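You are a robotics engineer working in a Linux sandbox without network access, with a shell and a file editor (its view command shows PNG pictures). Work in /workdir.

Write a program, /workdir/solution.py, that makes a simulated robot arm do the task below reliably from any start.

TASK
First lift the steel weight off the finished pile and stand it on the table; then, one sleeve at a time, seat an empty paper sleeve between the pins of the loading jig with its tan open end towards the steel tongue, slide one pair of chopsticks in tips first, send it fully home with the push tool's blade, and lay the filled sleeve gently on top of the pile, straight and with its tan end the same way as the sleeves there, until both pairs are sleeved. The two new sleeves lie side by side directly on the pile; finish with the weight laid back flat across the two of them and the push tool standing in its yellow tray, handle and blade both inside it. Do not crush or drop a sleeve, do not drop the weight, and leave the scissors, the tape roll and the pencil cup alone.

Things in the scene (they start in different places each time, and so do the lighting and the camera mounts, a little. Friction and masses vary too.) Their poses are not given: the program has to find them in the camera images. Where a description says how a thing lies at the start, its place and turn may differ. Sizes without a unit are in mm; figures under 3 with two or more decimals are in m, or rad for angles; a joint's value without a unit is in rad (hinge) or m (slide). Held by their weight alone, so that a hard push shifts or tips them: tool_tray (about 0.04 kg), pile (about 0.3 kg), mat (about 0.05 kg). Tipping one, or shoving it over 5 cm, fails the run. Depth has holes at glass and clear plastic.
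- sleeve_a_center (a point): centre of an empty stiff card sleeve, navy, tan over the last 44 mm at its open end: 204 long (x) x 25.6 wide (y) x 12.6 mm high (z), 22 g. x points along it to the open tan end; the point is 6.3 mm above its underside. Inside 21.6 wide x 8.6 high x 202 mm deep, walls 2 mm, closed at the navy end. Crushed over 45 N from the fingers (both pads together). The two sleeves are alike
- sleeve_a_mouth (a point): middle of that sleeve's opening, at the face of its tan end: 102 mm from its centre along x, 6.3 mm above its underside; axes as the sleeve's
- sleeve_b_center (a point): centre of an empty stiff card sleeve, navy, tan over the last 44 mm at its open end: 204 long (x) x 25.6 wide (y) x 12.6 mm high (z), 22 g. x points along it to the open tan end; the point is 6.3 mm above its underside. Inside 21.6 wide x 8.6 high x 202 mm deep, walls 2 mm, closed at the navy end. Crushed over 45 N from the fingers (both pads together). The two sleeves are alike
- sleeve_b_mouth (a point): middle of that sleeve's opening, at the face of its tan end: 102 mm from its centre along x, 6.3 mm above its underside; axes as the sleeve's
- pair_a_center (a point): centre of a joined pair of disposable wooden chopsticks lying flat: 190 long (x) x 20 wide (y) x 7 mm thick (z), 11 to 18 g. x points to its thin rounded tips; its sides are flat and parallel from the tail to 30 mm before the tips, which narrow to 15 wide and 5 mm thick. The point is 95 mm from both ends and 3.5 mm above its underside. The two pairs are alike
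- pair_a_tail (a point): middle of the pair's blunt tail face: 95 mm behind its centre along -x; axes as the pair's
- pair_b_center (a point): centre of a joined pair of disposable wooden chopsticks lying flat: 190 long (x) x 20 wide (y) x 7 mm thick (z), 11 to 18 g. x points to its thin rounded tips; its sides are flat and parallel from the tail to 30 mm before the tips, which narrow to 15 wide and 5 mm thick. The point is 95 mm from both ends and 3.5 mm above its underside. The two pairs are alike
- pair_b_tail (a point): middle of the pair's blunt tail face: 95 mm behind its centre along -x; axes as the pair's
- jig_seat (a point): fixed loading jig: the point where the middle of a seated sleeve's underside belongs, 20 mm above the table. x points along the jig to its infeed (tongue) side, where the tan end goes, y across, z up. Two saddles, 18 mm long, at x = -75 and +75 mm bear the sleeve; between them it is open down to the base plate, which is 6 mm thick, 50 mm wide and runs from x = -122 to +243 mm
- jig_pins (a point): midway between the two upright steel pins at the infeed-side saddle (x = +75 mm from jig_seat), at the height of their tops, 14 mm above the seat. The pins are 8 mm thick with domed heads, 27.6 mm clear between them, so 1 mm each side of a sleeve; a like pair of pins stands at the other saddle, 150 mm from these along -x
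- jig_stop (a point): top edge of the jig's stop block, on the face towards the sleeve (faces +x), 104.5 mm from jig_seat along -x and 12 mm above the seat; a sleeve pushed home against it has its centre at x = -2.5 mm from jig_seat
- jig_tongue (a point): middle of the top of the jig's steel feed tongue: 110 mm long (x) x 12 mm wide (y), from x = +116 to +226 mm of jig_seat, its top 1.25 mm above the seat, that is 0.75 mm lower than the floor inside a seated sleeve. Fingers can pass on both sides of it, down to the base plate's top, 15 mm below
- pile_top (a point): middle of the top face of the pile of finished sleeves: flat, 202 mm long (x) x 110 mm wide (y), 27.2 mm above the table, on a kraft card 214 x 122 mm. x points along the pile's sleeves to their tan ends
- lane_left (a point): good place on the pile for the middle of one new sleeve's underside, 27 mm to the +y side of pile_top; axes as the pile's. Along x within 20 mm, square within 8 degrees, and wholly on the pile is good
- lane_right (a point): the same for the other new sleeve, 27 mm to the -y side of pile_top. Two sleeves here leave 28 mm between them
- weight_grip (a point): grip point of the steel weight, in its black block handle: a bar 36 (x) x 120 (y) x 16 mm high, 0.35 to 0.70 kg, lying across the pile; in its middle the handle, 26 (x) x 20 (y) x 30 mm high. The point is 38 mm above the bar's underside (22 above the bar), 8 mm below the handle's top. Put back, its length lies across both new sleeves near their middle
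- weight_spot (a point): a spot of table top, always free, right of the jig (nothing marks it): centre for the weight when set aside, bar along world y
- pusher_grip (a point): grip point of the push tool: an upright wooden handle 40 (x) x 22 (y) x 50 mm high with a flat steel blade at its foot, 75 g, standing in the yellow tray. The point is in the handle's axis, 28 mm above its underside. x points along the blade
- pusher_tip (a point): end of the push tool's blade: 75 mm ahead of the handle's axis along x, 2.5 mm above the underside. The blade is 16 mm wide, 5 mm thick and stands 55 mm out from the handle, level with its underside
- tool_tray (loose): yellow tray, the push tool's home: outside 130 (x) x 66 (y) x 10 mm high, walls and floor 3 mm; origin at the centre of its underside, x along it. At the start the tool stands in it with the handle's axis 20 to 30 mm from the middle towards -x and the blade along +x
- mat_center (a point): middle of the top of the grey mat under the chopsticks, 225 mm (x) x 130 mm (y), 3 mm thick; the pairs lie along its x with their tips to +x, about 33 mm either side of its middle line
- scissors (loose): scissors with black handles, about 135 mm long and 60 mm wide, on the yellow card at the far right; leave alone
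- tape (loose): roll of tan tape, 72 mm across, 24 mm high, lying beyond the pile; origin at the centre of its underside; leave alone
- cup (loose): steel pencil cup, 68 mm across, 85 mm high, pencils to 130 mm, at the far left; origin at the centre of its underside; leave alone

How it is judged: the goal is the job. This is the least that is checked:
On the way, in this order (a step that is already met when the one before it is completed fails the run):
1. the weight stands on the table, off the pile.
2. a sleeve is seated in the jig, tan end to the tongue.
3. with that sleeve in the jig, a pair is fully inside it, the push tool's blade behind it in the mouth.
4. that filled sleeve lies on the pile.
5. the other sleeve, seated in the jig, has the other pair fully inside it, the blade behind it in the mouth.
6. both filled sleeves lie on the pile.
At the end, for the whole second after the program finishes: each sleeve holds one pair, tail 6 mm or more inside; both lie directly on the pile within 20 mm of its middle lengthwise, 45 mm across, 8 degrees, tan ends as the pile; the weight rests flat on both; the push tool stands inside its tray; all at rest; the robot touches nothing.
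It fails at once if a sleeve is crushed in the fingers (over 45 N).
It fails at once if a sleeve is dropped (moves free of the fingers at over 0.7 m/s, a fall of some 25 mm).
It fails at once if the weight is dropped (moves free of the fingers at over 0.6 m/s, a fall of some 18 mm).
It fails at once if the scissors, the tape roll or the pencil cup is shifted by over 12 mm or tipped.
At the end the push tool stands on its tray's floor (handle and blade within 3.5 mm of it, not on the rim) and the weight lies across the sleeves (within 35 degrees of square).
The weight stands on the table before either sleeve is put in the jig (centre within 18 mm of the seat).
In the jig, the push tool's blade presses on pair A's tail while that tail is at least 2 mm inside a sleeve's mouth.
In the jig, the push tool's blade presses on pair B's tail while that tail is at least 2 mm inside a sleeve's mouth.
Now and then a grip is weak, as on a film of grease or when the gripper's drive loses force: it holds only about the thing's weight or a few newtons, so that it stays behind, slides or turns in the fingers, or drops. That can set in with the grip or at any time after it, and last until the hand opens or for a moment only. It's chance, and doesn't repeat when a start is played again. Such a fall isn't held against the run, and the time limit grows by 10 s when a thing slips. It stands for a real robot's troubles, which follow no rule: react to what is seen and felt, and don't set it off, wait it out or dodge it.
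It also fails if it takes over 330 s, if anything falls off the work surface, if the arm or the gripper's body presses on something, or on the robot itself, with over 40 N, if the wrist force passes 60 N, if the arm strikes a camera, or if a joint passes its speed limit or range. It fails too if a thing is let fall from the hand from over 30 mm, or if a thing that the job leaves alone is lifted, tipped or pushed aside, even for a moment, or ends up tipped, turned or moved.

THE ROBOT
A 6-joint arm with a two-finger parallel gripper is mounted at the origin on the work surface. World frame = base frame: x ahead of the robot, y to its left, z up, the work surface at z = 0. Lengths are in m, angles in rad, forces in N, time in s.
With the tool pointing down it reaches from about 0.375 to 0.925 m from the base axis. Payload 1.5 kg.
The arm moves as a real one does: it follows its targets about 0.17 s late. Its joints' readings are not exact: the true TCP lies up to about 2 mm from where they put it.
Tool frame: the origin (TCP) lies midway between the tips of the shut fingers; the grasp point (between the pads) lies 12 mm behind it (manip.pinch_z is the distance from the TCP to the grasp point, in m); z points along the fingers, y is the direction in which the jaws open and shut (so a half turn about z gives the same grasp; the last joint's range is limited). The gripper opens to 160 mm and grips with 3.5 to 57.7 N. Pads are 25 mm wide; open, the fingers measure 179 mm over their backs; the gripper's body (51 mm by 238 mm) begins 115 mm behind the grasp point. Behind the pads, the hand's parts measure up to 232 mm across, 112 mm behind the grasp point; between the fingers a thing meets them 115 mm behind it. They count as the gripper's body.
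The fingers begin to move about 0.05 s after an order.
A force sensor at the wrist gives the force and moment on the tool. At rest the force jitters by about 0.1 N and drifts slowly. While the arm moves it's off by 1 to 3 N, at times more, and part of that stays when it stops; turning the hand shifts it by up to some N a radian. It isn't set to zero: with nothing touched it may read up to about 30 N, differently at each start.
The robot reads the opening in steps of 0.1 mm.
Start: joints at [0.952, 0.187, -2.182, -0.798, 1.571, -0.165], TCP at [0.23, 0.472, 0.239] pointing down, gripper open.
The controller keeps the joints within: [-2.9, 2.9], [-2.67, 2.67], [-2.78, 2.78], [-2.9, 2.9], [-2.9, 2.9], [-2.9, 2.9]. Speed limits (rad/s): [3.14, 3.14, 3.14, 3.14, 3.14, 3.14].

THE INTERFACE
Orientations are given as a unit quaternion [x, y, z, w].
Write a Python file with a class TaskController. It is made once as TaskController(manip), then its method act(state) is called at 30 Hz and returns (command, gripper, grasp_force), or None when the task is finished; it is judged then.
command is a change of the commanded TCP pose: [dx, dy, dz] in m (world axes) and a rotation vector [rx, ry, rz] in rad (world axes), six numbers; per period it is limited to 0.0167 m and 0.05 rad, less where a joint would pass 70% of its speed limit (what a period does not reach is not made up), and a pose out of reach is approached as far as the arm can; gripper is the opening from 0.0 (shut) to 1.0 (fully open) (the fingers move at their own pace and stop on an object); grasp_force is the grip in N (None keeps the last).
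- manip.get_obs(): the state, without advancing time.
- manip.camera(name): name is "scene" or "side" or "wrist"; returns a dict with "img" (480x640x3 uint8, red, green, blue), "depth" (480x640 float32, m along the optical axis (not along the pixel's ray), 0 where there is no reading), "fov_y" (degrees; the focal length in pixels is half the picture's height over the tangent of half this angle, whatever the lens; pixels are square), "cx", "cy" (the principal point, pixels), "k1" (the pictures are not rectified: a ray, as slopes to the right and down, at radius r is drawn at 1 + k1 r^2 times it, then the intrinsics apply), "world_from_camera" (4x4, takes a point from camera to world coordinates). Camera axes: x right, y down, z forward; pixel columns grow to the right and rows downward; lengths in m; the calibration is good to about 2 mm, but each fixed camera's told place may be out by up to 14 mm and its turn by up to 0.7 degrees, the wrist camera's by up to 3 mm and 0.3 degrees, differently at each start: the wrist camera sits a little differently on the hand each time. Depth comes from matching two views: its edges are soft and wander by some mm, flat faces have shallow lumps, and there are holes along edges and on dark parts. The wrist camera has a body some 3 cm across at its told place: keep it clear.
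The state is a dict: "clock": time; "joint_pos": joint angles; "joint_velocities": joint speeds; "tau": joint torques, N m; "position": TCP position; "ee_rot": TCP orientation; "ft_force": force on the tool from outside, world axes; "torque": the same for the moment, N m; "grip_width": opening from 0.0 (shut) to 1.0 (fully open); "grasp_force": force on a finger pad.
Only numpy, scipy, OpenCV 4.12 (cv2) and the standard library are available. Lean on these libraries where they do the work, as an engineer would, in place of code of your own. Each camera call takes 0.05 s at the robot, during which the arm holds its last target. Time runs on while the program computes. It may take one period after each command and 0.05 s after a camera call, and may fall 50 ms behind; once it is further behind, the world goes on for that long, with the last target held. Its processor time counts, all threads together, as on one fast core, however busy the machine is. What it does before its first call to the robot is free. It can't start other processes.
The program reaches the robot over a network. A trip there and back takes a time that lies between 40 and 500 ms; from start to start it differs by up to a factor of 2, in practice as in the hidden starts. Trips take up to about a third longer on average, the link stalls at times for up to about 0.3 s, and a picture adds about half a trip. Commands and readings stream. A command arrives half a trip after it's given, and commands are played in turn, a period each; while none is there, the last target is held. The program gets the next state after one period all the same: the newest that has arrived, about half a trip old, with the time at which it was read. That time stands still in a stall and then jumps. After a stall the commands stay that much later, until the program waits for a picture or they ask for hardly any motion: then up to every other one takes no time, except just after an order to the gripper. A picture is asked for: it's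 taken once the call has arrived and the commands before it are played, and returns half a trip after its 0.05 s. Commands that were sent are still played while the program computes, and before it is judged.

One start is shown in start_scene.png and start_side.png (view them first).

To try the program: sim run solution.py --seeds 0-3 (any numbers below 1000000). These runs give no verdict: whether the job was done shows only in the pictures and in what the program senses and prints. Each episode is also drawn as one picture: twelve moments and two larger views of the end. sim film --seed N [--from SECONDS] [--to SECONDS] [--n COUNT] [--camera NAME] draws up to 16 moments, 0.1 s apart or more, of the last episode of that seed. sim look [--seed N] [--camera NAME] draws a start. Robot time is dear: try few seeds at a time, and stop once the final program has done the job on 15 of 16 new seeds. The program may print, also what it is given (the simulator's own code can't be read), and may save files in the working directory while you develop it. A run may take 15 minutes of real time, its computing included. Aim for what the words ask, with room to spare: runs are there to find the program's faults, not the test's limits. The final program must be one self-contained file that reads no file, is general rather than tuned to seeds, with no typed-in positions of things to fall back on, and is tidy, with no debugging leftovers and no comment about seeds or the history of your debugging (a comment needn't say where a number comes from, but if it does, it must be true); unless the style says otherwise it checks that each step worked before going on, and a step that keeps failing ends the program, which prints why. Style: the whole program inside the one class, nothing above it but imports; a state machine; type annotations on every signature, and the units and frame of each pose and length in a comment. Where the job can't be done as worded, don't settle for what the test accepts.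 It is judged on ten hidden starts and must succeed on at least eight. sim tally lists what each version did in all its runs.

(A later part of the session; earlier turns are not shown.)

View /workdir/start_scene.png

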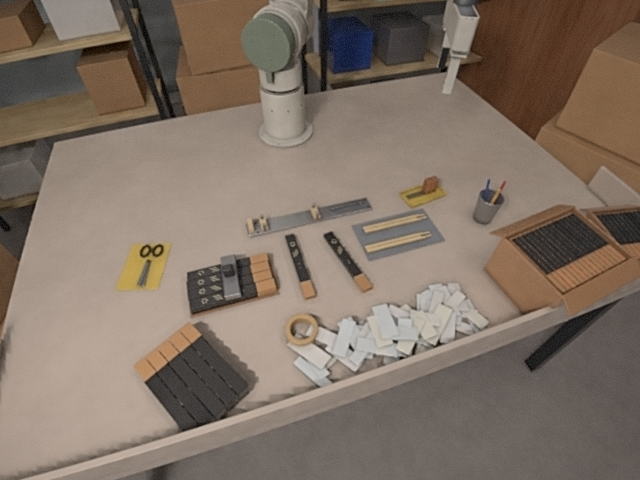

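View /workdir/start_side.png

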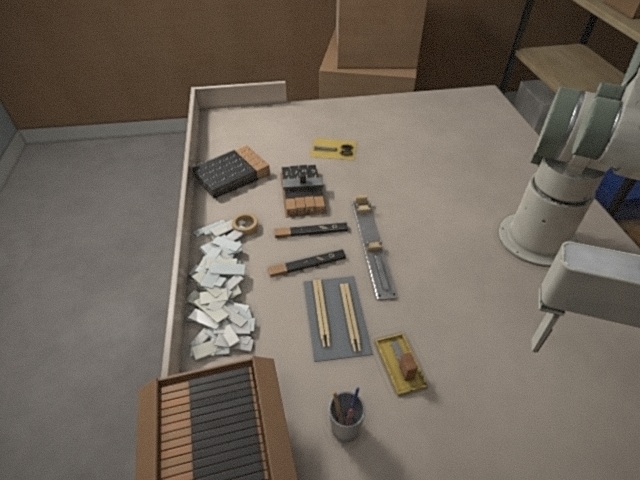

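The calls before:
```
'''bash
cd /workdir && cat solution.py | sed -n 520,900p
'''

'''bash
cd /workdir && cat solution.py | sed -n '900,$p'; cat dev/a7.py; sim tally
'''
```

```text
            grasp[4:] *= tilt
            grasp[5] = np.clip(grasp[5], -0.25, 0.25)  # rad, keeps the wide body off the table
            grasp = self._within_reach(grasp)
            if self._fingers_fit(part, grasp, clearance, points) and self._body_fits(grasp):
                return grasp, clearance
        raise self.Failure(f"there is no room for the hand at the {part.kind}")

    def _fingers_fit(self, part: Part, grasp: Pose, clearance: float, points: np.ndarray) -> bool:
        """Whether fingers with this clearance (m) at a grasp miss the world points (m)."""
        x, y, z = self._transform(np.linalg.inv(self._frame(grasp)), points).T  # m, hand frame
        beside = np.abs(y) - max(part.grip, part.width) / 2
        under = (beside > 0.005) & (beside < clearance + self.FINGER_THICKNESS)
        return np.count_nonzero(under & (np.abs(x) < self.PAD_HALF_WIDTH + 0.002) & (z > 0)) < 12

    def _body_fits(self, hand: Pose) -> bool:
        """Whether the hand's body at a world pose is clear of the cup and other tall things."""
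        frame = self._frame(hand)
        x, y, z = ((self.tall - frame[:3, 3]) @ frame[:3, :3]).T  # m, hand frame
        inside = (np.abs(x) < self.BODY[0]) & (np.abs(y) < self.BODY[1]) & (z > self.BODY[2])
        return np.count_nonzero(inside) < 5

    def _back_out(self) -> Steps:
        """Draw a held pair or blade out of the sleeve's mouth, if it is in there."""
        if self.held.kind not in ("pair", "tool"):
            return
        nose = (self.held.length / 2, 0.0, 0.0)  # m, part's frame
        if self.held is self.tool:
            nose = (self.TIP_X, 0.0, self.BLADE_Z)
        x, y, z = self._in_jig(self._offset(self._held_pose(), *nose))[:3]  # m, jig frame
        stroke = self._mouth_x() + 0.012 - x  # m, along the jig
        if 0.002 < stroke < 0.12 and abs(y) < 0.010 and abs(z - self.BORE_Z) < 0.007:
            yield from self._move(self._shifted(self.hand, -stroke * self._feed_direction()), 0.06)

    def _underside(self) -> float:
        """World z (m) of the held part's lowest edge."""
        part, pose = self.held, self._held_pose()
        dips = np.abs(np.sin(pose[4:])) @ [part.length / 2, part.width / 2]
        return pose[2] - part.height - dips

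    def _lift(self) -> Steps:
        """Raise the held part to its carrying height."""
        yield from self._back_out()
        rise = max(self.held.carry - self._underside(), 0.010)  # m, world z
        yield from self._move(self._shifted(self.hand, -rise * self.DOWN), speed=0.12)

    def _carry(self, goal: Pose) -> Steps:
        """Bring the held part over a goal pose, no higher than it takes to clear things."""
        over = goal.copy()  # world
        over[2] = max(goal[2] + 0.011, max(self.held.carry, self._underside()) + self.held.height)
        rise = over[2] - self.held.height - self._underside()  # m, world z
        if rise > 0.002:
            yield from self._move(self._shifted(self.hand, -rise * self.DOWN), speed=0.12)
        yield from self._move(self._hand_for(over), speed=0.2)

    def _put_down(self, goal: Pose) -> Steps:
        """Carry the held part to a goal pose, feel it land and let go."""
        yield from self._carry(goal)
        if self._measure_hold((yield from self._look())):
            above = 0.004 + self.PAD_HALF_WIDTH * abs(np.sin(self.hold[4]))  # m
            yield from self._move(self._hand_for(self._offset(goal, z=above)), 0.08, guarded=True)
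        stroke = self._held_pose()[2] - goal[2] + 0.0015  # m, world z
        yield from self._press(self.DOWN, stroke, lead=0.0015 if stroke < 0.01 else 0.0025)
        yield from self._release()

    def _release(self) -> Steps:
        """Open the jaws just enough and rise clear of whatever was held."""
        if self.held is not None:
            self.held.pose = self._held_pose()
            self.gap, self.held = self.held.grip + 2 * self.JAW_CLEARANCE, None
        else:
            self.gap = max(self.gap, self._jaw_gap() + 2 * self.JAW_CLEARANCE)
        yield from self._open_jaws()
        yield from self._move(self._shifted(self.hand, -0.045 * self.DOWN))

    def _clear_hand(self) -> Steps:
        """After a failure, put down what is still held and rise from where the hand is."""
        yield from self._settle()
        if self.held is not None:
            yield from self._lift()
            yield from self._put_down(self.held.rest)
        else:
            yield from self._release()

    def _held_pose(self) -> Pose:
        """World pose of the held part when the hand is at its target."""
        return self._compose(self.hand, self.hold)

    def _hand_for(self, goal: Pose) -> Pose:
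        """World pose of the hand that puts the held part at the goal."""
        return self._pose(self._frame(goal) @ np.linalg.inv(self._frame(self.hold)))

    def _touch_table(self) -> Steps:
        """Feel for the table at the parking place, to tie the camera's heights to the TCP's."""
        yield from self._move(self._level(*self.parking, 0.09))
        yield from self._look()
        yield from self._move(self._level(*self.parking, 0.007), speed=0.15)
        self._require((yield from self._press(self.DOWN, 0.015)), "the table was not felt")
        self.mount_fix_z += self.hand[2]
        self.table_z += self.hand[2]
        self.hand[2] = 0.0

    # ------------------------------------------------------------------ motion

    def _wrist(self) -> np.ndarray:
        """The 4x4 matrix of the hand's frame as the joints tell it."""
        wrist = np.eye(4)
        wrist[:3, :3] = Rotation.from_quat(self.state["ee_rot"]).as_matrix() * [1, -1, -1]
        wrist[:3, 3] = self.state["position"]
        return wrist

    def _reading(self) -> Pose:
        """World pose of the hand according to the joints."""
        return self._shifted(self._pose(self._wrist()), self.table_z * self.DOWN)

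    def _jaw_gap(self) -> float:
        """The measured gap between the pads, m."""
        return self.state["grip_width"] * self.FULL_GAP

    def _force(self) -> np.ndarray:
        """Smoothed wrist force, N, world axes, with the sensor's unknown offset."""
        return np.mean(self.forces, axis=0)

    def _tick(self, pose: Pose) -> Steps:
        """Command the hand to a pose for one period, and notice a part leaving the jaws."""
        turn = self._frame(pose)[:3, :3] @ self._frame(self.hand)[:3, :3].T
        command = np.r_[pose[:3] - self.hand[:3], Rotation.from_matrix(turn).as_rotvec()]
        self.hand = pose.copy()
        yield command, self.gap / self.FULL_GAP, self.squeeze
        if self.held is not None and self._jaw_gap() < self.held.grip - 0.004:
            part, self.held = self.held, None
            x, y, z, yaw = self._compose(self._reading(), self.hold)[:4]
            part.pose = self._level(x, y, min(z, self.SEAT_HEIGHT + part.height), yaw)
            part.fell = True
            raise self.Failure(f"the {part.kind} slipped out of the fingers")

    def _move(self, goal: Pose, speed: float = 0.3, guarded: bool = False) -> Steps:
        """Move in a straight line at up to speed (m/s); a guarded move fails on a hard contact."""
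        start, goal = self.hand.copy(), self._within_reach(goal)
        way = goal - start
        azimuth = np.arctan2(goal[1], goal[0])
        way[3] = azimuth + self._wrap(goal[3] - azimuth) - start[3]
        distance, turn = np.linalg.norm(way[:3]), np.linalg.norm(way[3:])
        # The joints turn fastest when the wrist moves near the base, or base and hand both turn.
        wrists = np.array([self._offset(pose, z=self.WRIST_HEIGHT)[:3] for pose in (start, goal)])
        wrist_speed = 1.3 * (np.linalg.norm(wrists[:, :2], axis=1).min() - 0.21)
        folding = np.linalg.norm(wrists[1] - wrists[0]) / wrist_speed + np.abs(way[4:]).sum() / 0.7
        twist = abs(way[3] - azimuth + np.arctan2(start[1], start[0]))  # rad, of the last joint
        cruise = max(distance / speed, folding, turn / 1.3, twist / 1.6, 1e-3)  # s at full speed
        ramp = min(0.35, np.sqrt(max(distance / 0.8, turn / 3.0)))  # s to reach it
        window = np.hanning(int(ramp * self.RATE) + 4)
        profile = np.convolve(np.ones(int(np.ceil(cruise * self.RATE))), window[1:-1])
        tare = self._force()
        for share in np.cumsum(profile) / profile.sum():
            yield from self._tick(start + share * way)
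            if guarded and np.linalg.norm(self._force() - tare) > 15.0:
                yield from self._relieve()
                raise self.Failure("the hand met something on its way")

    def _travel(self, goal: Pose) -> Steps:
        """Move the empty hand to a goal pose, rising first if it is among the things."""
        lowest = self.VIEW_HEIGHT - 0.010  # m, world z
        if self.hand[2] < lowest and np.linalg.norm(goal[:2] - self.hand[:2]) > 0.07:
            yield from self._move(self._shifted(self.hand, (self.hand[2] - lowest) * self.DOWN))
        yield from self._move(goal)

    def _relieve(self) -> Steps:
        """Take the target back to where the arm really is, so that it stops pressing."""
        way = (self._reading() - self.hand)[:3]  # m, world
        count = int(np.linalg.norm(way) / 0.010) + 1
        for _ in range(count):
            yield from self._tick(self._shifted(self.hand, way / count))

    def _settle(self, tolerance: float = 0.0005) -> Steps:
        """Wait until the arm is within tolerance (m) of its target; fails if it stays far off."""
        deadline = self.state["clock"] + 2.0
        while self.state["clock"] < deadline:
            yield from self._tick(self.hand)
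            error = self._reading() - self.hand
            error[3] = self._wrap(error[3])
            miss = np.linalg.norm(np.r_[error[:3], 0.15 * error[3:]])
            if miss < tolerance:
                return
        if np.linalg.norm(self._force() - self.free_force) > 10.0:
            yield from self._relieve()
        else:  # nothing holds the arm back, so its target is where it stands
            self.hand += error
        self._require(miss < 0.004, "the arm did not reach its target")

    def _wait(self, seconds: float) -> Steps:
        deadline = self.state["clock"] + seconds
        while self.state["clock"] < deadline:
            yield from self._tick(self.hand)

    def _open_jaws(self) -> Steps:
        """Wait until the jaws have opened to about the commanded gap."""
        deadline = self.state["clock"] + 2.0
        while self._jaw_gap() < self.gap - 0.002 and self.state["clock"] < deadline:
            yield from self._tick(self.hand)

    def _close_jaws(self, below: float) -> Steps:
        """Wait until the jaws have closed to under a gap (m) and have had time to grip."""
        deadline = self.state["clock"] + 2.0
        while self._jaw_gap() > below and self.state["clock"] < deadline:
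            yield from self._tick(self.hand)
        yield from self._wait(0.3)

    def _press(self, direction: np.ndarray, stroke: float, lead: float = 0.0012) -> Steps:
        """Advance up to stroke (m) along a world direction; returns whether something stopped it.

        The target is never more than lead (m) ahead of the arm's reading, which bounds the
        contact force whatever the network's delay.
        """
        yield from self._settle()
        yield from self._wait(0.1)
        start, tare, sent = self.hand.copy(), self._force(), 0.0
        furthest, deadline = -np.inf, np.inf
        while self.state["clock"] < deadline:
            if (tare - self._force()) @ direction > 4.0:
                yield from self._wait(0.25)
                if (tare - self._force()) @ direction > 4.0:
                    break
            moved = (self._reading() - start)[:3] @ direction  # m
            if moved > stroke - 0.0003:
                return False
            if moved > furthest + 0.0003:
                furthest, deadline = moved, self.state["clock"] + 2.0
            sent = max(sent, min(sent + 0.03 / self.RATE, moved + lead, stroke))
            yield from self._tick(self._shifted(start, sent * direction))
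        moved = (self._reading() - start)[:3] @ direction
        yield from self._tick(self._shifted(start, moved * direction))
        yield from self._wait(0.3)
        return True

    # ------------------------------------------------------------------ pictures

    def _capture(self) -> tuple[dict[str, Any], tuple[float, ...], np.ndarray]:
        """A wrist picture, its lens and its points (m, camera frame), small holes filled."""
        shot = self.manip.camera("wrist")
        rows, columns = shot["depth"].shape
        focal = rows / 2 / np.tan(np.radians(shot["fov_y"]) / 2)
        drawn = np.stack(np.meshgrid((np.arange(columns) - shot["cx"]) / focal,
                                     (np.arange(rows) - shot["cy"]) / focal)).astype(np.float32)
        radius2, scale = (drawn ** 2).sum(axis=0), 1.0
        for _ in range(5):
            scale = 1 + np.float32(shot["k1"]) * radius2 / scale ** 2
        support = cv2.GaussianBlur((shot["depth"] > 0).astype(np.float32), (5, 5), 0.9)
        depth = cv2.GaussianBlur(shot["depth"], (5, 5), 0.9) / np.maximum(support, 1e-6)
        depth[support < 0.2] = np.nan
        points = cv2.merge([drawn[0] / scale * depth, drawn[1] / scale * depth, depth])
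        return shot, (focal, shot["cx"], shot["cy"], shot["k1"]), points

    def _calibrate_mount(self) -> None:
        """Find the camera's sideways error and twist from the faces of the open fingers."""
        shot, _, points = self._capture()
        self.hand_from_camera = np.linalg.inv(self._wrist()) @ shot["world_from_camera"]
        x, y, z = self._transform(self.hand_from_camera, points).reshape(-1, 3).T  # m, hand frame
        corners = []  # m, hand frame x, y of the two pads' front edges
        for sign in (-1, 1):
            outward = sign * y - self._jaw_gap() / 2
            finger = (z > 0.012) & (z < 0.060) & (np.abs(outward) < 0.015) & (np.abs(x) < 0.02)
            pad = finger & (np.abs(x) < 0.006) & (outward < 0.006)
            self._require(np.count_nonzero(pad) > 50, "the fingers are not in the picture")
            face = np.median(outward[pad])
            front = finger & (outward > face + 0.004) & (outward < face + 0.007)
            self._require(np.count_nonzero(front) > 20, "the fingers are not in the picture")
            corners.append([np.median(x[front]), sign * (face + self._jaw_gap() / 2)])
        middle, span = np.mean(corners, axis=0), np.diff(corners, axis=0)[0]
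        seen = self._level(middle[0] - self.PAD_HALF_WIDTH, middle[1], 0.0, -span[0] / span[1])
        self.mount_fix = np.linalg.inv(self._frame(seen))

    def _look(self) -> Steps:
        """Take a picture and level it on the table, about the TCP; returns the view."""
        yield from self._settle(0.001)
        self.free_force = self._force()
        shot, lens, points = self._capture()
        wrist = shot["world_from_camera"] @ np.linalg.inv(self.hand_from_camera)
        camera = wrist @ self.mount_fix @ self.hand_from_camera
        sample = self._transform(camera, points[::6, ::6]).reshape(-1, 3)  # m, world
        near = np.abs(sample[:, 2]) < 0.012
        self._require(np.count_nonzero(near) > 300, "the table is not in the picture")
        sample, colours = sample[near], shot["img"][::6, ::6].reshape(-1, 3)[near]
        design = np.c_[sample[:, :2] - wrist[:2, 3], np.ones(len(sample))]
        plane = np.array([0.0, 0.0, np.percentile(sample[:, 2], 30)])
        for band in (0.002, 0.0015, 0.001, 0.0008, 0.0008):  # m, about the plane
            table = np.abs(sample[:, 2] - design @ plane) < band
            plane = np.linalg.lstsq(design[table], sample[table, 2], rcond=None)[0]
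        level = np.eye(4)
        level[:3, :3] = Rotation.from_rotvec([-plane[1], plane[0], 0.0]).as_matrix()
        level[:3, 3] = wrist[:3, 3] - level[:3, :3] @ wrist[:3, 3] - [0.0, 0.0, plane[2]]
        camera = level @ camera
        table_z = plane[2] + self.mount_fix_z
        self.hand[2] -= table_z - self.table_z
        self.table_z = table_z
        colour = shot["img"] / np.median(colours[table], axis=0).astype(np.float32)
        hand = self._shifted(self._pose(wrist), table_z * self.DOWN)
        return self.View(self._transform(camera, points), colour, camera, lens, hand)

    def _scene(self, view: View) -> np.ndarray:
        """World points (m) of all that is seen apart from the empty hand."""
        hand = (view.points[..., 2] > view.hand[2] - 0.015).astype(np.uint8)
        clear = cv2.dilate(hand, np.ones((13, 13))) == 0
        return view.points[clear & np.isfinite(view.points[..., 2])]

    def _chart(self, points: np.ndarray) -> np.ndarray:
        """Height chart (m; rows along world y, columns along x) of world points; NaN if unseen."""
        cells = np.rint((points[:, 1::-1] - self.CHART_CORNER[::-1]) / self.CELL).astype(int)
        inside = np.all((cells >= 0) & (cells < self.CHART_SHAPE), axis=1)
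        chart = np.full(np.prod(self.CHART_SHAPE), -1.0, np.float32)
        np.maximum.at(chart, np.ravel_multi_index(cells[inside].T, self.CHART_SHAPE),
                      points[inside, 2])
        chart = chart.reshape(self.CHART_SHAPE)
        chart = np.where(chart < -0.5, cv2.medianBlur(chart, 3), chart)
        return np.where(chart < -0.5, np.nan, chart)

    def _chart_of(self, views: list[View]) -> np.ndarray:
        """Height chart of the views together; the lowest reading has the least edge blur."""
        return np.fmin.reduce([self._chart(self._scene(view)) for view in views])

    def _pixels(self, view: View, pose: Pose, xs: np.ndarray, ys: np.ndarray) -> np.ndarray:
        """Where a grid (m) in a pose's x-y plane is drawn: column and row, indexed [x, y]."""
        grid = np.stack([*np.meshgrid(xs, ys, indexing="ij"), np.zeros((len(xs), len(ys)))], -1)
        seen = self._transform(np.linalg.inv(view.camera) @ self._frame(pose), grid)
        focal, cx, cy, k1 = view.lens
        slopes = seen[..., :2] / seen[..., 2:]
        stretch = 1 + k1 * np.minimum((slopes ** 2).sum(axis=-1, keepdims=True), 2.0)
        return (slopes * stretch * focal + [cx, cy]).astype(np.float32)

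    def _patch(self, view: View, pose: Pose, xs: np.ndarray, ys: np.ndarray) -> np.ndarray:
        """The points (m, frame of the pose) seen through a grid (m) in its x-y plane."""
        points = cv2.remap(view.points, self._pixels(view, pose, xs, ys), None, cv2.INTER_LINEAR,
                           borderValue=(np.nan,) * 3)
        return self._transform(np.linalg.inv(self._frame(pose)), points)

    def _relief(self, view: View, pose: Pose, x: tuple[float, float], y: float = 0.0) -> float:
        """Median height (m) above a pose's plane on the strip over x at y (m, its frame)."""
        z = self._patch(view, pose, np.linspace(*x, 12), y + np.linspace(-0.001, 0.001, 3))[..., 2]
        return float(np.median(z[np.isfinite(z)])) if np.isfinite(z).any() else np.nan

    def _warmth(self, view: View, pose: Pose, x: tuple[float, float], y: float) -> float:
        """Log of red over blue on the strips over x at +y and -y (m, frame of the pose)."""
        pixels = self._pixels(view, pose, np.linspace(*x, 24), np.array([-y, y]))
        colour = cv2.remap(view.colour, pixels, None, cv2.INTER_LINEAR) + 0.02
        return float(np.mean(np.log(colour[..., 0] / colour[..., 2])))

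    # ------------------------------------------------------------------ finding and measuring

    def _take_stock(self, views: list[View]) -> None:
        """Find every part, the jig, the lanes and the parking place in the survey's views."""
        chart = self._chart_of(views)
        for parts in ([self.plate], [self.pile], [self.weight], [self.tool], self.sleeves,
                      self.pairs):
            found = self._detect(views, chart, parts[0])
            poses = [pose for _, pose in zip(parts, found)]
            self._require(len(poses) == len(parts), f"a {parts[0].kind} was not found")
            for part, pose in zip(parts, poses):
                part.pose = self._level(*pose[:4])
                part.rest = part.pose.copy()
        self.jig = self._offset(self.plate.pose, x=-self.PLATE_X)
        self.jig[2] = self.SEAT_HEIGHT
        self.pile.pose[2] = self.pile.height
        self.weight.pose = self._turned_like(self.weight.pose, np.zeros(6))
        self.sleeves.sort(key=lambda part: np.linalg.norm((part.pose - self.pile.pose)[:2]))
        self.clearing = self.sleeves[0].pose.copy()
        self.pairs.sort(key=lambda part: np.linalg.norm((part.pose - self.jig)[:2]))
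        self.lanes = [self._offset(self.pile.pose, y=y, z=self.sleeves[0].height)
                      for y in (-self.LANE_Y, self.LANE_Y)]
        self.lanes.sort(key=lambda lane: -np.linalg.norm((lane - self.jig)[:2]))
        self.parking = self._free_place(views, chart)
        points = np.concatenate([self._scene(view) for view in views])
        self.tall = points[points[:, 2] > 0.08]  # m, world z, above all that is handled

    def _free_place(self, views: list[View], chart: np.ndarray) -> np.ndarray:
        """World x, y (m) of bare table for the weight, near the pile and beyond the jig's stop."""
        cards = [np.isfinite(self._chart(view.points[self._yellow(view)])) for view in views]
        bare = ((chart < 0.003) & ~np.any(cards, axis=0)).astype(np.uint8)
        taken = cv2.morphologyEx(1 - bare, cv2.MORPH_OPEN, np.ones((2, 2)))
        room = cv2.distanceTransform(1 - taken, cv2.DIST_L2, 5) * self.CELL
        places = np.argwhere(room > self.weight.length / 2 + 0.020)[:, ::-1] * self.CELL
        places += self.CHART_CORNER
        x, y = ((places - self.jig[:2]) @ self._frame(self.jig)[:2, :2]).T  # m, jig frame
        places = places[(x < -0.12) & (np.abs(y) < 0.12) & (np.linalg.norm(places, axis=1) > 0.44)]
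```

```text
        places = places[(x < -0.12) & (np.abs(y) < 0.12) & (np.linalg.norm(places, axis=1) > 0.44)]
        self._require(len(places) > 0, "there is no free place for the weight")
        # Leaving the pile along the bar's length cannot topple a weight that slips.
        way = (places - self.weight.pose[:2]) @ self._frame(self.weight.pose)[:2, :2]
        return places[np.argmin(np.hypot(way[:, 0], 2 * way[:, 1]))]

    def _yellow(self, view: View) -> np.ndarray:
        """The pixels of yellow things lying low on the table."""
        red, green, blue = cv2.split(view.colour)
        return (green > 1.45 * blue) & (green > 0.95 * red) & (view.points[..., 2] < 0.013)

    def _find(self, view: View, part: Part) -> Pose | None:
        """World pose of a part, at its last known place or else anywhere in the view."""
        pose = self._recognise(view, part, part.pose)
        if pose is None and part in self.sleeves and self.filled == len(self.sleeves):
            pose = self._find_beside_twin(view, part)
        return self._search([view], part) if pose is None else pose

    def _find_beside_twin(self, view: View, sleeve: Part) -> Pose | None:
        """World pose of one of two sleeves on the pile from its outer edge: they may touch."""
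        top = self._offset(self.pile.pose, z=sleeve.height)  # world
        side = np.sign(self._relative(top, self.lanes[self.sleeves.index(sleeve)])[1])
        xs, inwards = np.arange(-0.08, 0.081, 0.004), np.arange(0.07, -0.07, -0.001)
        level = np.abs(self._patch(view, top, xs, side * inwards)[..., 2]) < 0.004
        both = level.sum(axis=1) * 0.001 > 1.7 * sleeve.width
        x, y = xs[both], side * (inwards[np.argmax(level[both], axis=1)] - sleeve.width / 2)
        good = self._collinear(x, y, 0.002)
        if np.count_nonzero(good) < 12:
            return None
        slope, shift = np.polyfit(x[good], y[good], 1)
        return self._fit_ends(view, sleeve, self._offset(top, y=shift, yaw=np.arctan(slope)))

    def _search(self, views: list[View], part: Part) -> Pose | None:
        """World pose of the part nearest its last known place, its twin left out."""
        twins = [other for other in self.sleeves + self.pairs[self.filled:]
                 if other.kind == part.kind and other is not part]
        poses = [pose for pose in self._detect(views, self._chart_of(views), part)
                 if not any(self._lies_at(pose, twin.pose, 0.02, 0.008, 0.2) for twin in twins)]
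        pose = min(poses, key=lambda p: np.linalg.norm((p - part.pose)[:2]), default=None)
        if pose is not None and part is self.weight:
            pose = self._turned_like(pose, part.pose)
        return pose

    def _detect(self, views: list[View], chart: np.ndarray, part: Part) -> Iterator[Pose]:
        """World poses of the things in a chart that are like the part, the clearest first."""
        found: list[np.ndarray] = []
        for guess in self._ridges(chart, part):
            for view in sorted(views, key=lambda v: np.linalg.norm(v.camera[:2, 3] - guess[:2])):
                pose = self._recognise(view, part, guess)
                if pose is not None:
                    if all(np.linalg.norm((pose - other)[:2]) > 0.012 for other in found):
                        found.append(pose)
                        yield pose
                    break

    def _ridges(self, chart: np.ndarray, part: Part) -> Iterator[Pose]:
        """Rough world poses of ridges of the part's size that step down on both sides."""
        left, top, columns, rows = cv2.boundingRect(np.isfinite(chart).astype(np.uint8))
        heights = np.nan_to_num(chart[top:top + rows, left:left + columns], nan=-1.0)
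        length = int(part.length / self.CELL) | 1
        side = int(np.ceil((part.width / 2 + 0.005 + 0.1 * part.height) / self.CELL))
        core = np.zeros((2 * side + 1, 1), np.uint8)
        core[side + np.rint(self.TRACKS * part.width / self.CELL).astype(int)] = 1
        peaks = []
        for yaw in np.radians(np.arange(-90, 90, 3)):
            axes = Rotation.from_euler("z", yaw).as_matrix()[:2, :2]
            size = np.abs(axes) @ [columns, rows]
            warp = np.c_[axes, np.array([columns, rows]) / 2 - axes @ size / 2]
            turned = cv2.warpAffine(heights, warp, tuple(size.astype(int)), borderValue=-1.0,
                                    flags=cv2.INTER_NEAREST | cv2.WARP_INVERSE_MAP)
            crest = cv2.erode(turned, core)
            flanks = np.maximum(np.roll(turned, side, axis=0), np.roll(turned, -side, axis=0))
            ridge = (crest > np.maximum(flanks, 0) + 0.5 * part.height) & (crest < 0.09)
            ridge = ridge.astype(np.float32)
            score = cv2.blur(ridge, (length, 1), borderType=cv2.BORDER_CONSTANT)
            score += 0.1 * cv2.blur(score, (9, 5))
            for _ in range(3):
                _, best, _, (u, v) = cv2.minMaxLoc(score)
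                if best < 0.5:
                    break
                span = slice(max(u - length // 2, 0), u + length // 2 + 1)
                x, y = (warp @ [u, v, 1] + [left, top]) * self.CELL + self.CHART_CORNER
                z = np.median(crest[v, span][ridge[v, span] > 0])
                peaks.append((best, self._level(x, y, z, yaw)))
                score[max(v - side, 0):v + side, max(u - length, 0):u + length] = 0
        tried: list[np.ndarray] = []
        for _, pose in sorted(peaks, key=lambda peak: -peak[0]):
            if len(tried) < 12 and all(np.linalg.norm((pose - p)[:2]) > 0.015 for p in tried):
                tried.append(pose)
                yield pose

    def _recognise(self, view: View, part: Part, guess: Pose) -> Pose | None:
        """World pose of the part near a guess, pointing its way; None if that is not the part."""
        pose = self._fit(view, part, guess)
        if pose is None:
            return None
        ways = [pose, self._offset(pose, yaw=np.pi)]
        cues = np.nan_to_num([self._likeness(view, part, way) for way in ways])
        if cues.max() < 1.0:
            return None
        pose = pose if part is self.weight else ways[int(np.argmax(cues))]
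        if part is self.tool:
            blade = self._fit(view, self.blade, self._offset(pose, self.BLADE_X, z=self.BLADE_Z))
            if blade is not None:
                x, y, _, _, pitch, _ = self._relative(pose, blade)
                pose = self._offset(pose, yaw=np.arctan2(y, x), pitch=pitch)
        return pose

    def _likeness(self, view: View, part: Part, pose: Pose) -> float:
        """Evidence, 1 being just enough, that the face at a pose is the part pointing that way."""
        if part.kind in ("sleeve", "pile"):  # tan in front, navy behind that
            tan, *navy = [self._warmth(view, pose, x, 0.008)
                          for x in ((0.060, 0.098), (0.030, 0.056), (-0.096, -0.075))]
            return (tan - max(navy)) / 0.15
        if part.kind == "pair":  # a gap between the tips, or the sleeve that hides them
            wooden = self._warmth(view, pose, (-0.05, 0.01), 0.005) > 0.05
            return wooden * abs(self._relief(view, pose, (0.072, 0.088))) / 0.0015
        if part.kind == "weight":  # a handle in the middle
            return self._relief(view, self._offset(pose, z=0.03), (-0.005, 0.005)) / 0.01 + 2.0
        if part.kind == "tool":  # a blade ahead of its foot
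            blades = [self._offset(pose, z=self.BLADE_Z, yaw=yaw) for yaw in (-0.15, 0.0, 0.15)]
            crest, left, right = np.array([[self._relief(view, blade, (0.04, 0.068), y)
                                            for blade in blades] for y in (0.0, 0.014, -0.014)])
            return np.fmax.reduce((np.abs(crest) < 0.005) * (crest - np.fmin(left, right))) / 0.002
        if part.kind == "toppled tool":  # a blade on edge, to either side of its foot
            foot = self._offset(pose, x=(self.blade.height - part.length) / 2, yaw=np.pi / 2)
            blade = np.fmax(*[self._relief(view, foot, (x, x + 0.03)) for x in (-0.06, 0.03)])
            wooden = self._warmth(view, pose, (0.0, 0.02), 0.008) > 0.1
            return wooden * (2.0 - abs(blade + 0.003) / 0.010)
        tongue = self.TONGUE_X - self.PLATE_X  # m, plate's frame: the base plate has the tongue
        step = self._relief(view, pose, (tongue - 0.03, tongue + 0.03))
        return 2.0 - abs(step - self.tongue.height) / 0.006

    def _fit(self, view: View, part: Part, guess: Pose) -> Pose | None:
        """World pose of the part's top face near a guess; None if no such face is there."""
        pose = guess
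        for fit in (self._fit_top, self._fit_sides, self._fit_ends) * 2:
            pose = fit(view, part, pose)
            if pose is None:
                return None
        return pose

    def _fit_top(self, view: View, part: Part, pose: Pose) -> Pose | None:
        """The pose with its height, pitch and roll fitted to the face."""
        xs = np.linspace(-1, 1, 40) * (part.length / 2 - 0.004)  # m, part's frame
        patch = self._patch(view, pose, xs, self.TRACKS * part.width)
        patch = patch[np.abs(np.median(patch[..., 2], axis=1)) < 0.028]
        if len(patch) < 8:
            return None
        x, _, z = np.median(patch, axis=1).T
        flat = self._collinear(x, z, 0.0006)
        if np.count_nonzero(flat) < 8:
            return None
        slope, height = np.polyfit(x[flat], z[flat], 1)
        pose = self._offset(pose, z=height, pitch=-np.arctan(slope))
        # Blurred edges mimic a roll, so one counts only if the face slopes all the way across.
        _, runs, climbs = np.median(np.diff(patch[flat], axis=1), axis=0).T
        rolls = pose[5] + np.arctan2(climbs, runs)
        pose[5] = np.median(rolls) if max(rolls.min(), -rolls.max()) > 0.06 else 0.0
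        return pose

    def _edges(self, grid: np.ndarray, seen: np.ndarray, z: np.ndarray) -> np.ndarray:
        """Where each row of a patch steps down from a face, m outwards; NaN if it does not.

        The rows run outwards over grid; seen and z are the outward place and the height of the
        points seen through it. Half way down, a hidden wall lies at the grid's place and a
        visible one at the point's, whichever is further in.
        """
        floor = np.fmin.reduce(z, axis=1, keepdims=True)
        rows, first = np.arange(len(z)), np.argmax(~(z > floor / 2), axis=1)
        before, after = z[rows, first - 1], np.fmax(z[rows, first], floor[:, 0])
        back = (floor[:, 0] / 2 - after) / np.maximum(before - after, 1e-6) * (grid[1] - grid[0])
        edges = np.fmin(grid[first] - back, seen[rows, first - 1] + (grid[1] - grid[0]) / 2)
        brink = grid >= grid[first, None] - 0.0035 + 0.16 * floor
        top = np.fmax.reduce(np.where(brink, z, np.nan), axis=1)
        clean = (first > 0) & (floor[:, 0] < -0.0035) & (np.abs(top) < 0.0022)
        return np.where(clean, edges, np.nan)

    def _fit_sides(self, view: View, part: Part, pose: Pose, turn: bool = True) -> Pose | None:
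        """The pose moved sideways, and turned, onto the line midway between the long edges."""
        xs = np.arange(0.003 - part.length / 2, part.length / 2 - 0.002, 0.002)  # m, part's frame
        half = part.width / 2
        grid = np.arange(half - min(0.7 * half, 0.012), half + 0.006 + 0.2 * part.height, 0.0005)
        edges = []
        for sign in (1, -1):
            patch = self._patch(view, pose, xs, sign * grid)
            edges.append(self._edges(grid, sign * patch[..., 1], patch[..., 2]))
        clear = np.abs(edges[0] + edges[1] - part.width) < 0.003 + 0.04 * part.width
        if np.count_nonzero(clear) < np.clip(0.2 * len(xs), 6, 15):
            return None
        x, y = xs[clear], (edges[0] - edges[1])[clear] / 2
        good = self._collinear(x, y, 0.0015)
        if not good.any():
            return None
        slope, shift = np.polyfit(x[good], y[good], 1) if turn else (0.0, y[good].mean())
        return self._offset(pose, y=shift, yaw=np.arctan(slope))

    def _fit_ends(self, view: View, part: Part, pose: Pose) -> Pose | None:
        """The pose moved lengthwise to fit the ends in sight; None if they do not fit."""
        half = part.length / 2
        grid = np.arange(0.0, half + 0.06, 0.0005)  # m, part's frame
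        shifts = []  # m, along the part, as each end would have it
        for sign in (1, -1):
            patch = self._patch(view, pose, sign * grid, self.TRACKS * part.width).swapaxes(0, 1)
            below = np.flatnonzero(np.fmax.reduce(patch[..., 2], axis=0) < -0.003)
            if len(below) and below[0] >= 14:
                last = slice(below[0] - 14, below[0] + 16)
                edges = self._edges(grid[last], sign * patch[:, last, 0], patch[:, last, 2])
                if np.isfinite(edges).any():
                    shifts.append(sign * (np.nanmedian(edges) - half))
        excess = shifts[0] - shifts[1] if len(shifts) == 2 else 0.0  # m, over its length
        if not shifts or not -0.009 < excess < 0.045:
            return None
        if excess > 0.005 and part.kind == "sleeve":  # something adjoins one end: go by the tan
            shifts = [max(shifts, key=lambda x: max(
                self._likeness(view, part, self._offset(pose, x, yaw=yaw)) for yaw in (0, np.pi)))]
        elif excess > 0.005:
            shifts = [min(shifts, key=abs)]
        return self._offset(pose, x=np.mean(shifts))

    def _measure_hold(self, view: View) -> bool:
        """Measure how the held part sits in the jaws; false if that cannot be made out."""
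        face, inset = self.held, np.zeros(6)  # the face that is in sight, and its pose on the part
        if self.held is self.tool:
            face, inset = self.blade, self._level(self.BLADE_X, 0.0, self.BLADE_Z)
        pose = self._compose(self._compose(view.hand, self.hold), inset)
        pose = self._fit_top(view, face, pose)
        if pose is None:
            return False
        # An end or a side that is out of sight is taken to be where it was.
        for fit in (self._fit_ends, self._fit_top, partial(self._fit_sides, turn=False)):
            better = fit(view, face, pose)
            pose = pose if better is None else better
        seen = self._relative(view.hand, pose)  # hand frame
        seen[[3, 5]] = self.hold[[3, 5]]  # the jaws set the yaw and the roll
        hold = self._compose(seen, -inset)
        if np.any(np.abs(self._relative(self.hold, hold)) > [0.06, 0.003, 0.028, 0.1, 0.6, 0.1]):
            return False
        self.hold = hold
        return True

    def _check_hold(self, view: View) -> None:
        """Measure the hold, and fail if the part has slid or turned too far for fine work."""
        before, square = self.hold, abs(self._jaw_gap() - self.held.grip) < 0.0012
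        self._require(self._measure_hold(view) and square,
                      f"the {self.held.kind} is askew in the fingers")
        x, _, z, _, pitch, _ = np.abs(self._relative(before, self.hold))  # m, rad, part's frame
        self._require(x < 0.012 and z < 0.005 and pitch < 0.12,
                      f"the {self.held.kind} has moved in the fingers")

    def _update_jig(self, view: View, turn: bool = False) -> None:
        """Measure the jig's axis again from its base plate; turn needs most of that in sight."""
        plate = self._offset(self.jig, x=self.PLATE_X, z=self.PLATE_TOP)  # world
        for _ in range(2):
            plate = self._fit_sides(view, self.plate, plate, turn)
            self._require(plate is not None, "the jig's edges are not in sight")
        self.jig = self._offset(plate, x=-self.PLATE_X, z=-self.PLATE_TOP)

    def _update_mouth(self, view: View) -> bool:
        """Measure the place of the seated sleeve's mouth again; false if it is not seated."""
        sleeve = self.sleeves[self.cycle]
        seat = self._offset(self.jig, x=self._in_jig(sleeve.pose)[0], z=sleeve.height)
        if not abs(self._relief(view, seat, (0.078, 0.092))) < 0.002:
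            return False
        pose = self._fit_ends(view, sleeve, seat)
        sleeve.pose = seat if pose is None else pose
        return self._is_seated(sleeve)

    def _update_tray(self, view: View) -> None:
        """If the whole tray is in sight, make its middle the push tool's place of rest."""
        rim = self._yellow(view) & (view.points[..., 2] > 0.005)
        points = view.points[rim][:, :2]  # m, world x, y
        points = points[np.linalg.norm(points - self.tool.rest[:2], axis=1) < 0.14]
        if len(points) < 100:
            return
        centre, size, angle = cv2.minAreaRect(points)
        if np.abs(np.sort(size)[::-1] - self.TRAY_SIZE).max() < 0.005:
            yaw = np.radians(angle) + (size[0] < size[1]) * np.pi / 2
            tray = self._level(*centre, self.TRAY_FLOOR + self.tool.height, yaw)
            self.tool.rest = self._offset(self._turned_like(tray, self.tool.rest),
                                          x=(self.tool.length / 2 - self.TIP_X) / 2)

    # ------------------------------------------------------------------ geometry

    @staticmethod
    def _wrap(angle: float) -> float:
        return (angle + np.pi) % (2 * np.pi) - np.pi

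    @staticmethod
    def _collinear(x: np.ndarray, y: np.ndarray, band: float) -> np.ndarray:
        """Which points lie within band (m) of the line through two of them that fits best."""
        first, second = np.nonzero(x[::2, None] + 0.005 < x[None, ::2])
        if len(first) == 0:
            return np.zeros(len(x), bool)
        first, second = 2 * first[:, None], 2 * second[:, None]
        slopes = (y[second] - y[first]) / (x[second] - x[first])
        miss = np.minimum(np.abs(y[first] + slopes * (x - x[first]) - y), band)
        return miss[np.argmin((miss ** 2).sum(axis=1))] < band

    @staticmethod
    def _frame(pose: Pose) -> np.ndarray:
        """The 4x4 matrix of a pose."""
        frame = np.eye(4)
        frame[:3, :3], frame[:3, 3] = Rotation.from_euler("ZYX", pose[3:]).as_matrix(), pose[:3]
        return frame

    @staticmethod
    def _pose(frame: np.ndarray) -> Pose:
        """The pose of a 4x4 matrix."""
        return np.r_[frame[:3, 3], Rotation.from_matrix(frame[:3, :3]).as_euler("ZYX")]

    @staticmethod
    def _level(x: float, y: float, z: float, yaw: float = 0.0) -> Pose:
        """A pose without pitch or roll."""
        return np.array([x, y, z, yaw, 0.0, 0.0])

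    @staticmethod
    def _shifted(pose: Pose, way: np.ndarray) -> Pose:
        """A pose moved by a vector (m) given in the frame that the pose is given in."""
        return np.r_[pose[:3] + way, pose[3:]]

    @staticmethod
    def _transform(frame: np.ndarray, points: np.ndarray) -> np.ndarray:
        """Points (m) given in a frame, taken to the frame's parent."""
        return cv2.transform(points.reshape(-1, 1, 3), frame[:3]).reshape(points.shape)

    def _compose(self, base: Pose, local: Pose) -> Pose:
        """A pose given in the frame of base, taken to the frame that base is given in."""
        return self._pose(self._frame(base) @ self._frame(local))

    def _relative(self, base: Pose, pose: Pose) -> Pose:
        """A pose expressed in the frame of base."""
        return self._pose(np.linalg.inv(self._frame(base)) @ self._frame(pose))

    def _offset(self, pose: Pose, x: float = 0.0, y: float = 0.0, z: float = 0.0,
                yaw: float = 0.0, pitch: float = 0.0) -> Pose:
        """A pose moved (m) and turned (rad) in its own frame."""
        return self._compose(pose, np.array([x, y, z, yaw, pitch, 0.0]))

    def _turned_like(self, pose: Pose, other: Pose) -> Pose:
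        """The pose, given a half turn if it then points more nearly the other's way."""
        return self._offset(pose, yaw=np.pi * (np.cos(pose[3] - other[3]) < 0))

    def _within_reach(self, pose: Pose) -> Pose:
        """A pose for the hand, moved out and stood up as far as the folded elbow calls for."""
        pose = np.r_[pose[:2] * max(1.0, self.MIN_REACH / np.linalg.norm(pose[:2])), pose[2:]]
        while np.linalg.norm(self._offset(pose, z=self.WRIST_HEIGHT)[:2]) < self.MIN_REACH - 0.002:
            pose[4:] *= 0.9
        return pose

    def _within_range(self, pose: Pose) -> Pose:
        """A pose for the hand, given a half turn if the last joint's range calls for it."""
        twist = abs(self._wrap(pose[3] - np.arctan2(pose[1], pose[0])))
        return self._offset(pose, yaw=np.pi * (twist > 2.55))
from off import *
import glob,sys
for d in sorted(sum([glob.glob('data/%s_*'%a) for a in sys.argv[1:]],[])):
  d=d[5:]; t=mk(); C=[load(d+'/%03d.pkl'%i) for i in range(4 if d[0] in 'abcde' else 5)]; look(t,C[0],True)
  try: t._take_stock([look(t,c) for c in C[1:]])
  except Exception as e: print(d,repr(e)); continue
  out=[]
  for p in [t.tool,*t.pairs,*t.sleeves,t.weight]:
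    g=t._offset(p.pose,z=-p.reach); F=t._frame(g); Q=(t.tall-F[:3,3])@F[:3,:3]
    dist=np.linalg.norm(np.maximum(np.c_[np.abs(Q[:,:2])-t.BODY[:2],t.BODY[2]-Q[:,2]],0),axis=1).min()
    out.append((t._body_fits(g),round(dist*1000)))
  print(d,len(t.tall),t.tall[:,2].max().round(3),[(int(a),b) for a,b in out])
versions 1-2: 2 runs
version 3, dev/wrapped.py: 6 runs, on seeds 2-7; peak wrist force 3 N, highest fall 0 mm, largest shift of a thing to be left alone 0 mm
version 4, dev/wrapped.py: 1 runs, on seeds 2; peak wrist force 21 N, highest fall 0 mm, largest shift of a thing to be left alone 0 mm
version 5, dev/wrapped.py: 1 runs, on seeds 2; peak wrist force 2 N, highest fall 0 mm, largest shift of a thing to be left alone 0 mm
version 6, dev/wrapped.py: 1 runs, on seeds 2; peak wrist force 21 N, highest fall 0 mm, largest shift of a thing to be left alone 0 mm
version 7, dev/wrapped.py: 3 runs, on seeds 2-4; peak wrist force 21 N, highest fall 12 mm, largest shift of a thing to be left alone 0 mm
version 8, dev/wrapped.py: 4 runs, on seeds 5-8; peak wrist force 22 N, highest fall 0 mm, largest shift of a thing to be left alone 0 mm
version 9, dev/wrapped.py: 2 runs, on seeds 9-10; peak wrist force 21 N, highest fall 38 mm, largest shift of a thing to be left alone 0 mm
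version 10, dev/wrapped.py: 2 runs, on seeds 9-10; peak wrist force 47 N, highest fall 22 mm, largest shift of a thing to be left alone 0 mm
version 11, dev/wrapped.py: 2 runs, on seeds 10-11; peak wrist force 21 N, highest fall 38 mm, largest shift of a thing to be left alone 0 mm
version 12, dev/wrapped.py: 1 runs, on seeds 11; peak wrist force 20 N, highest fall 10 mm, largest shift of a thing to be left alone 0 mm
version 13, dev/wrapped.py: 1 runs, on seeds 11; peak wrist force 19 N, highest fall 8 mm, largest shift of a thing to be left alone 0 mm
version 14, dev/wrapped.py: 1 runs, on seeds 11; peak wrist force 37 N, highest fall 13 mm, largest shift of a thing to be left alone 89 mm
The program as it stands hasn't run.
```

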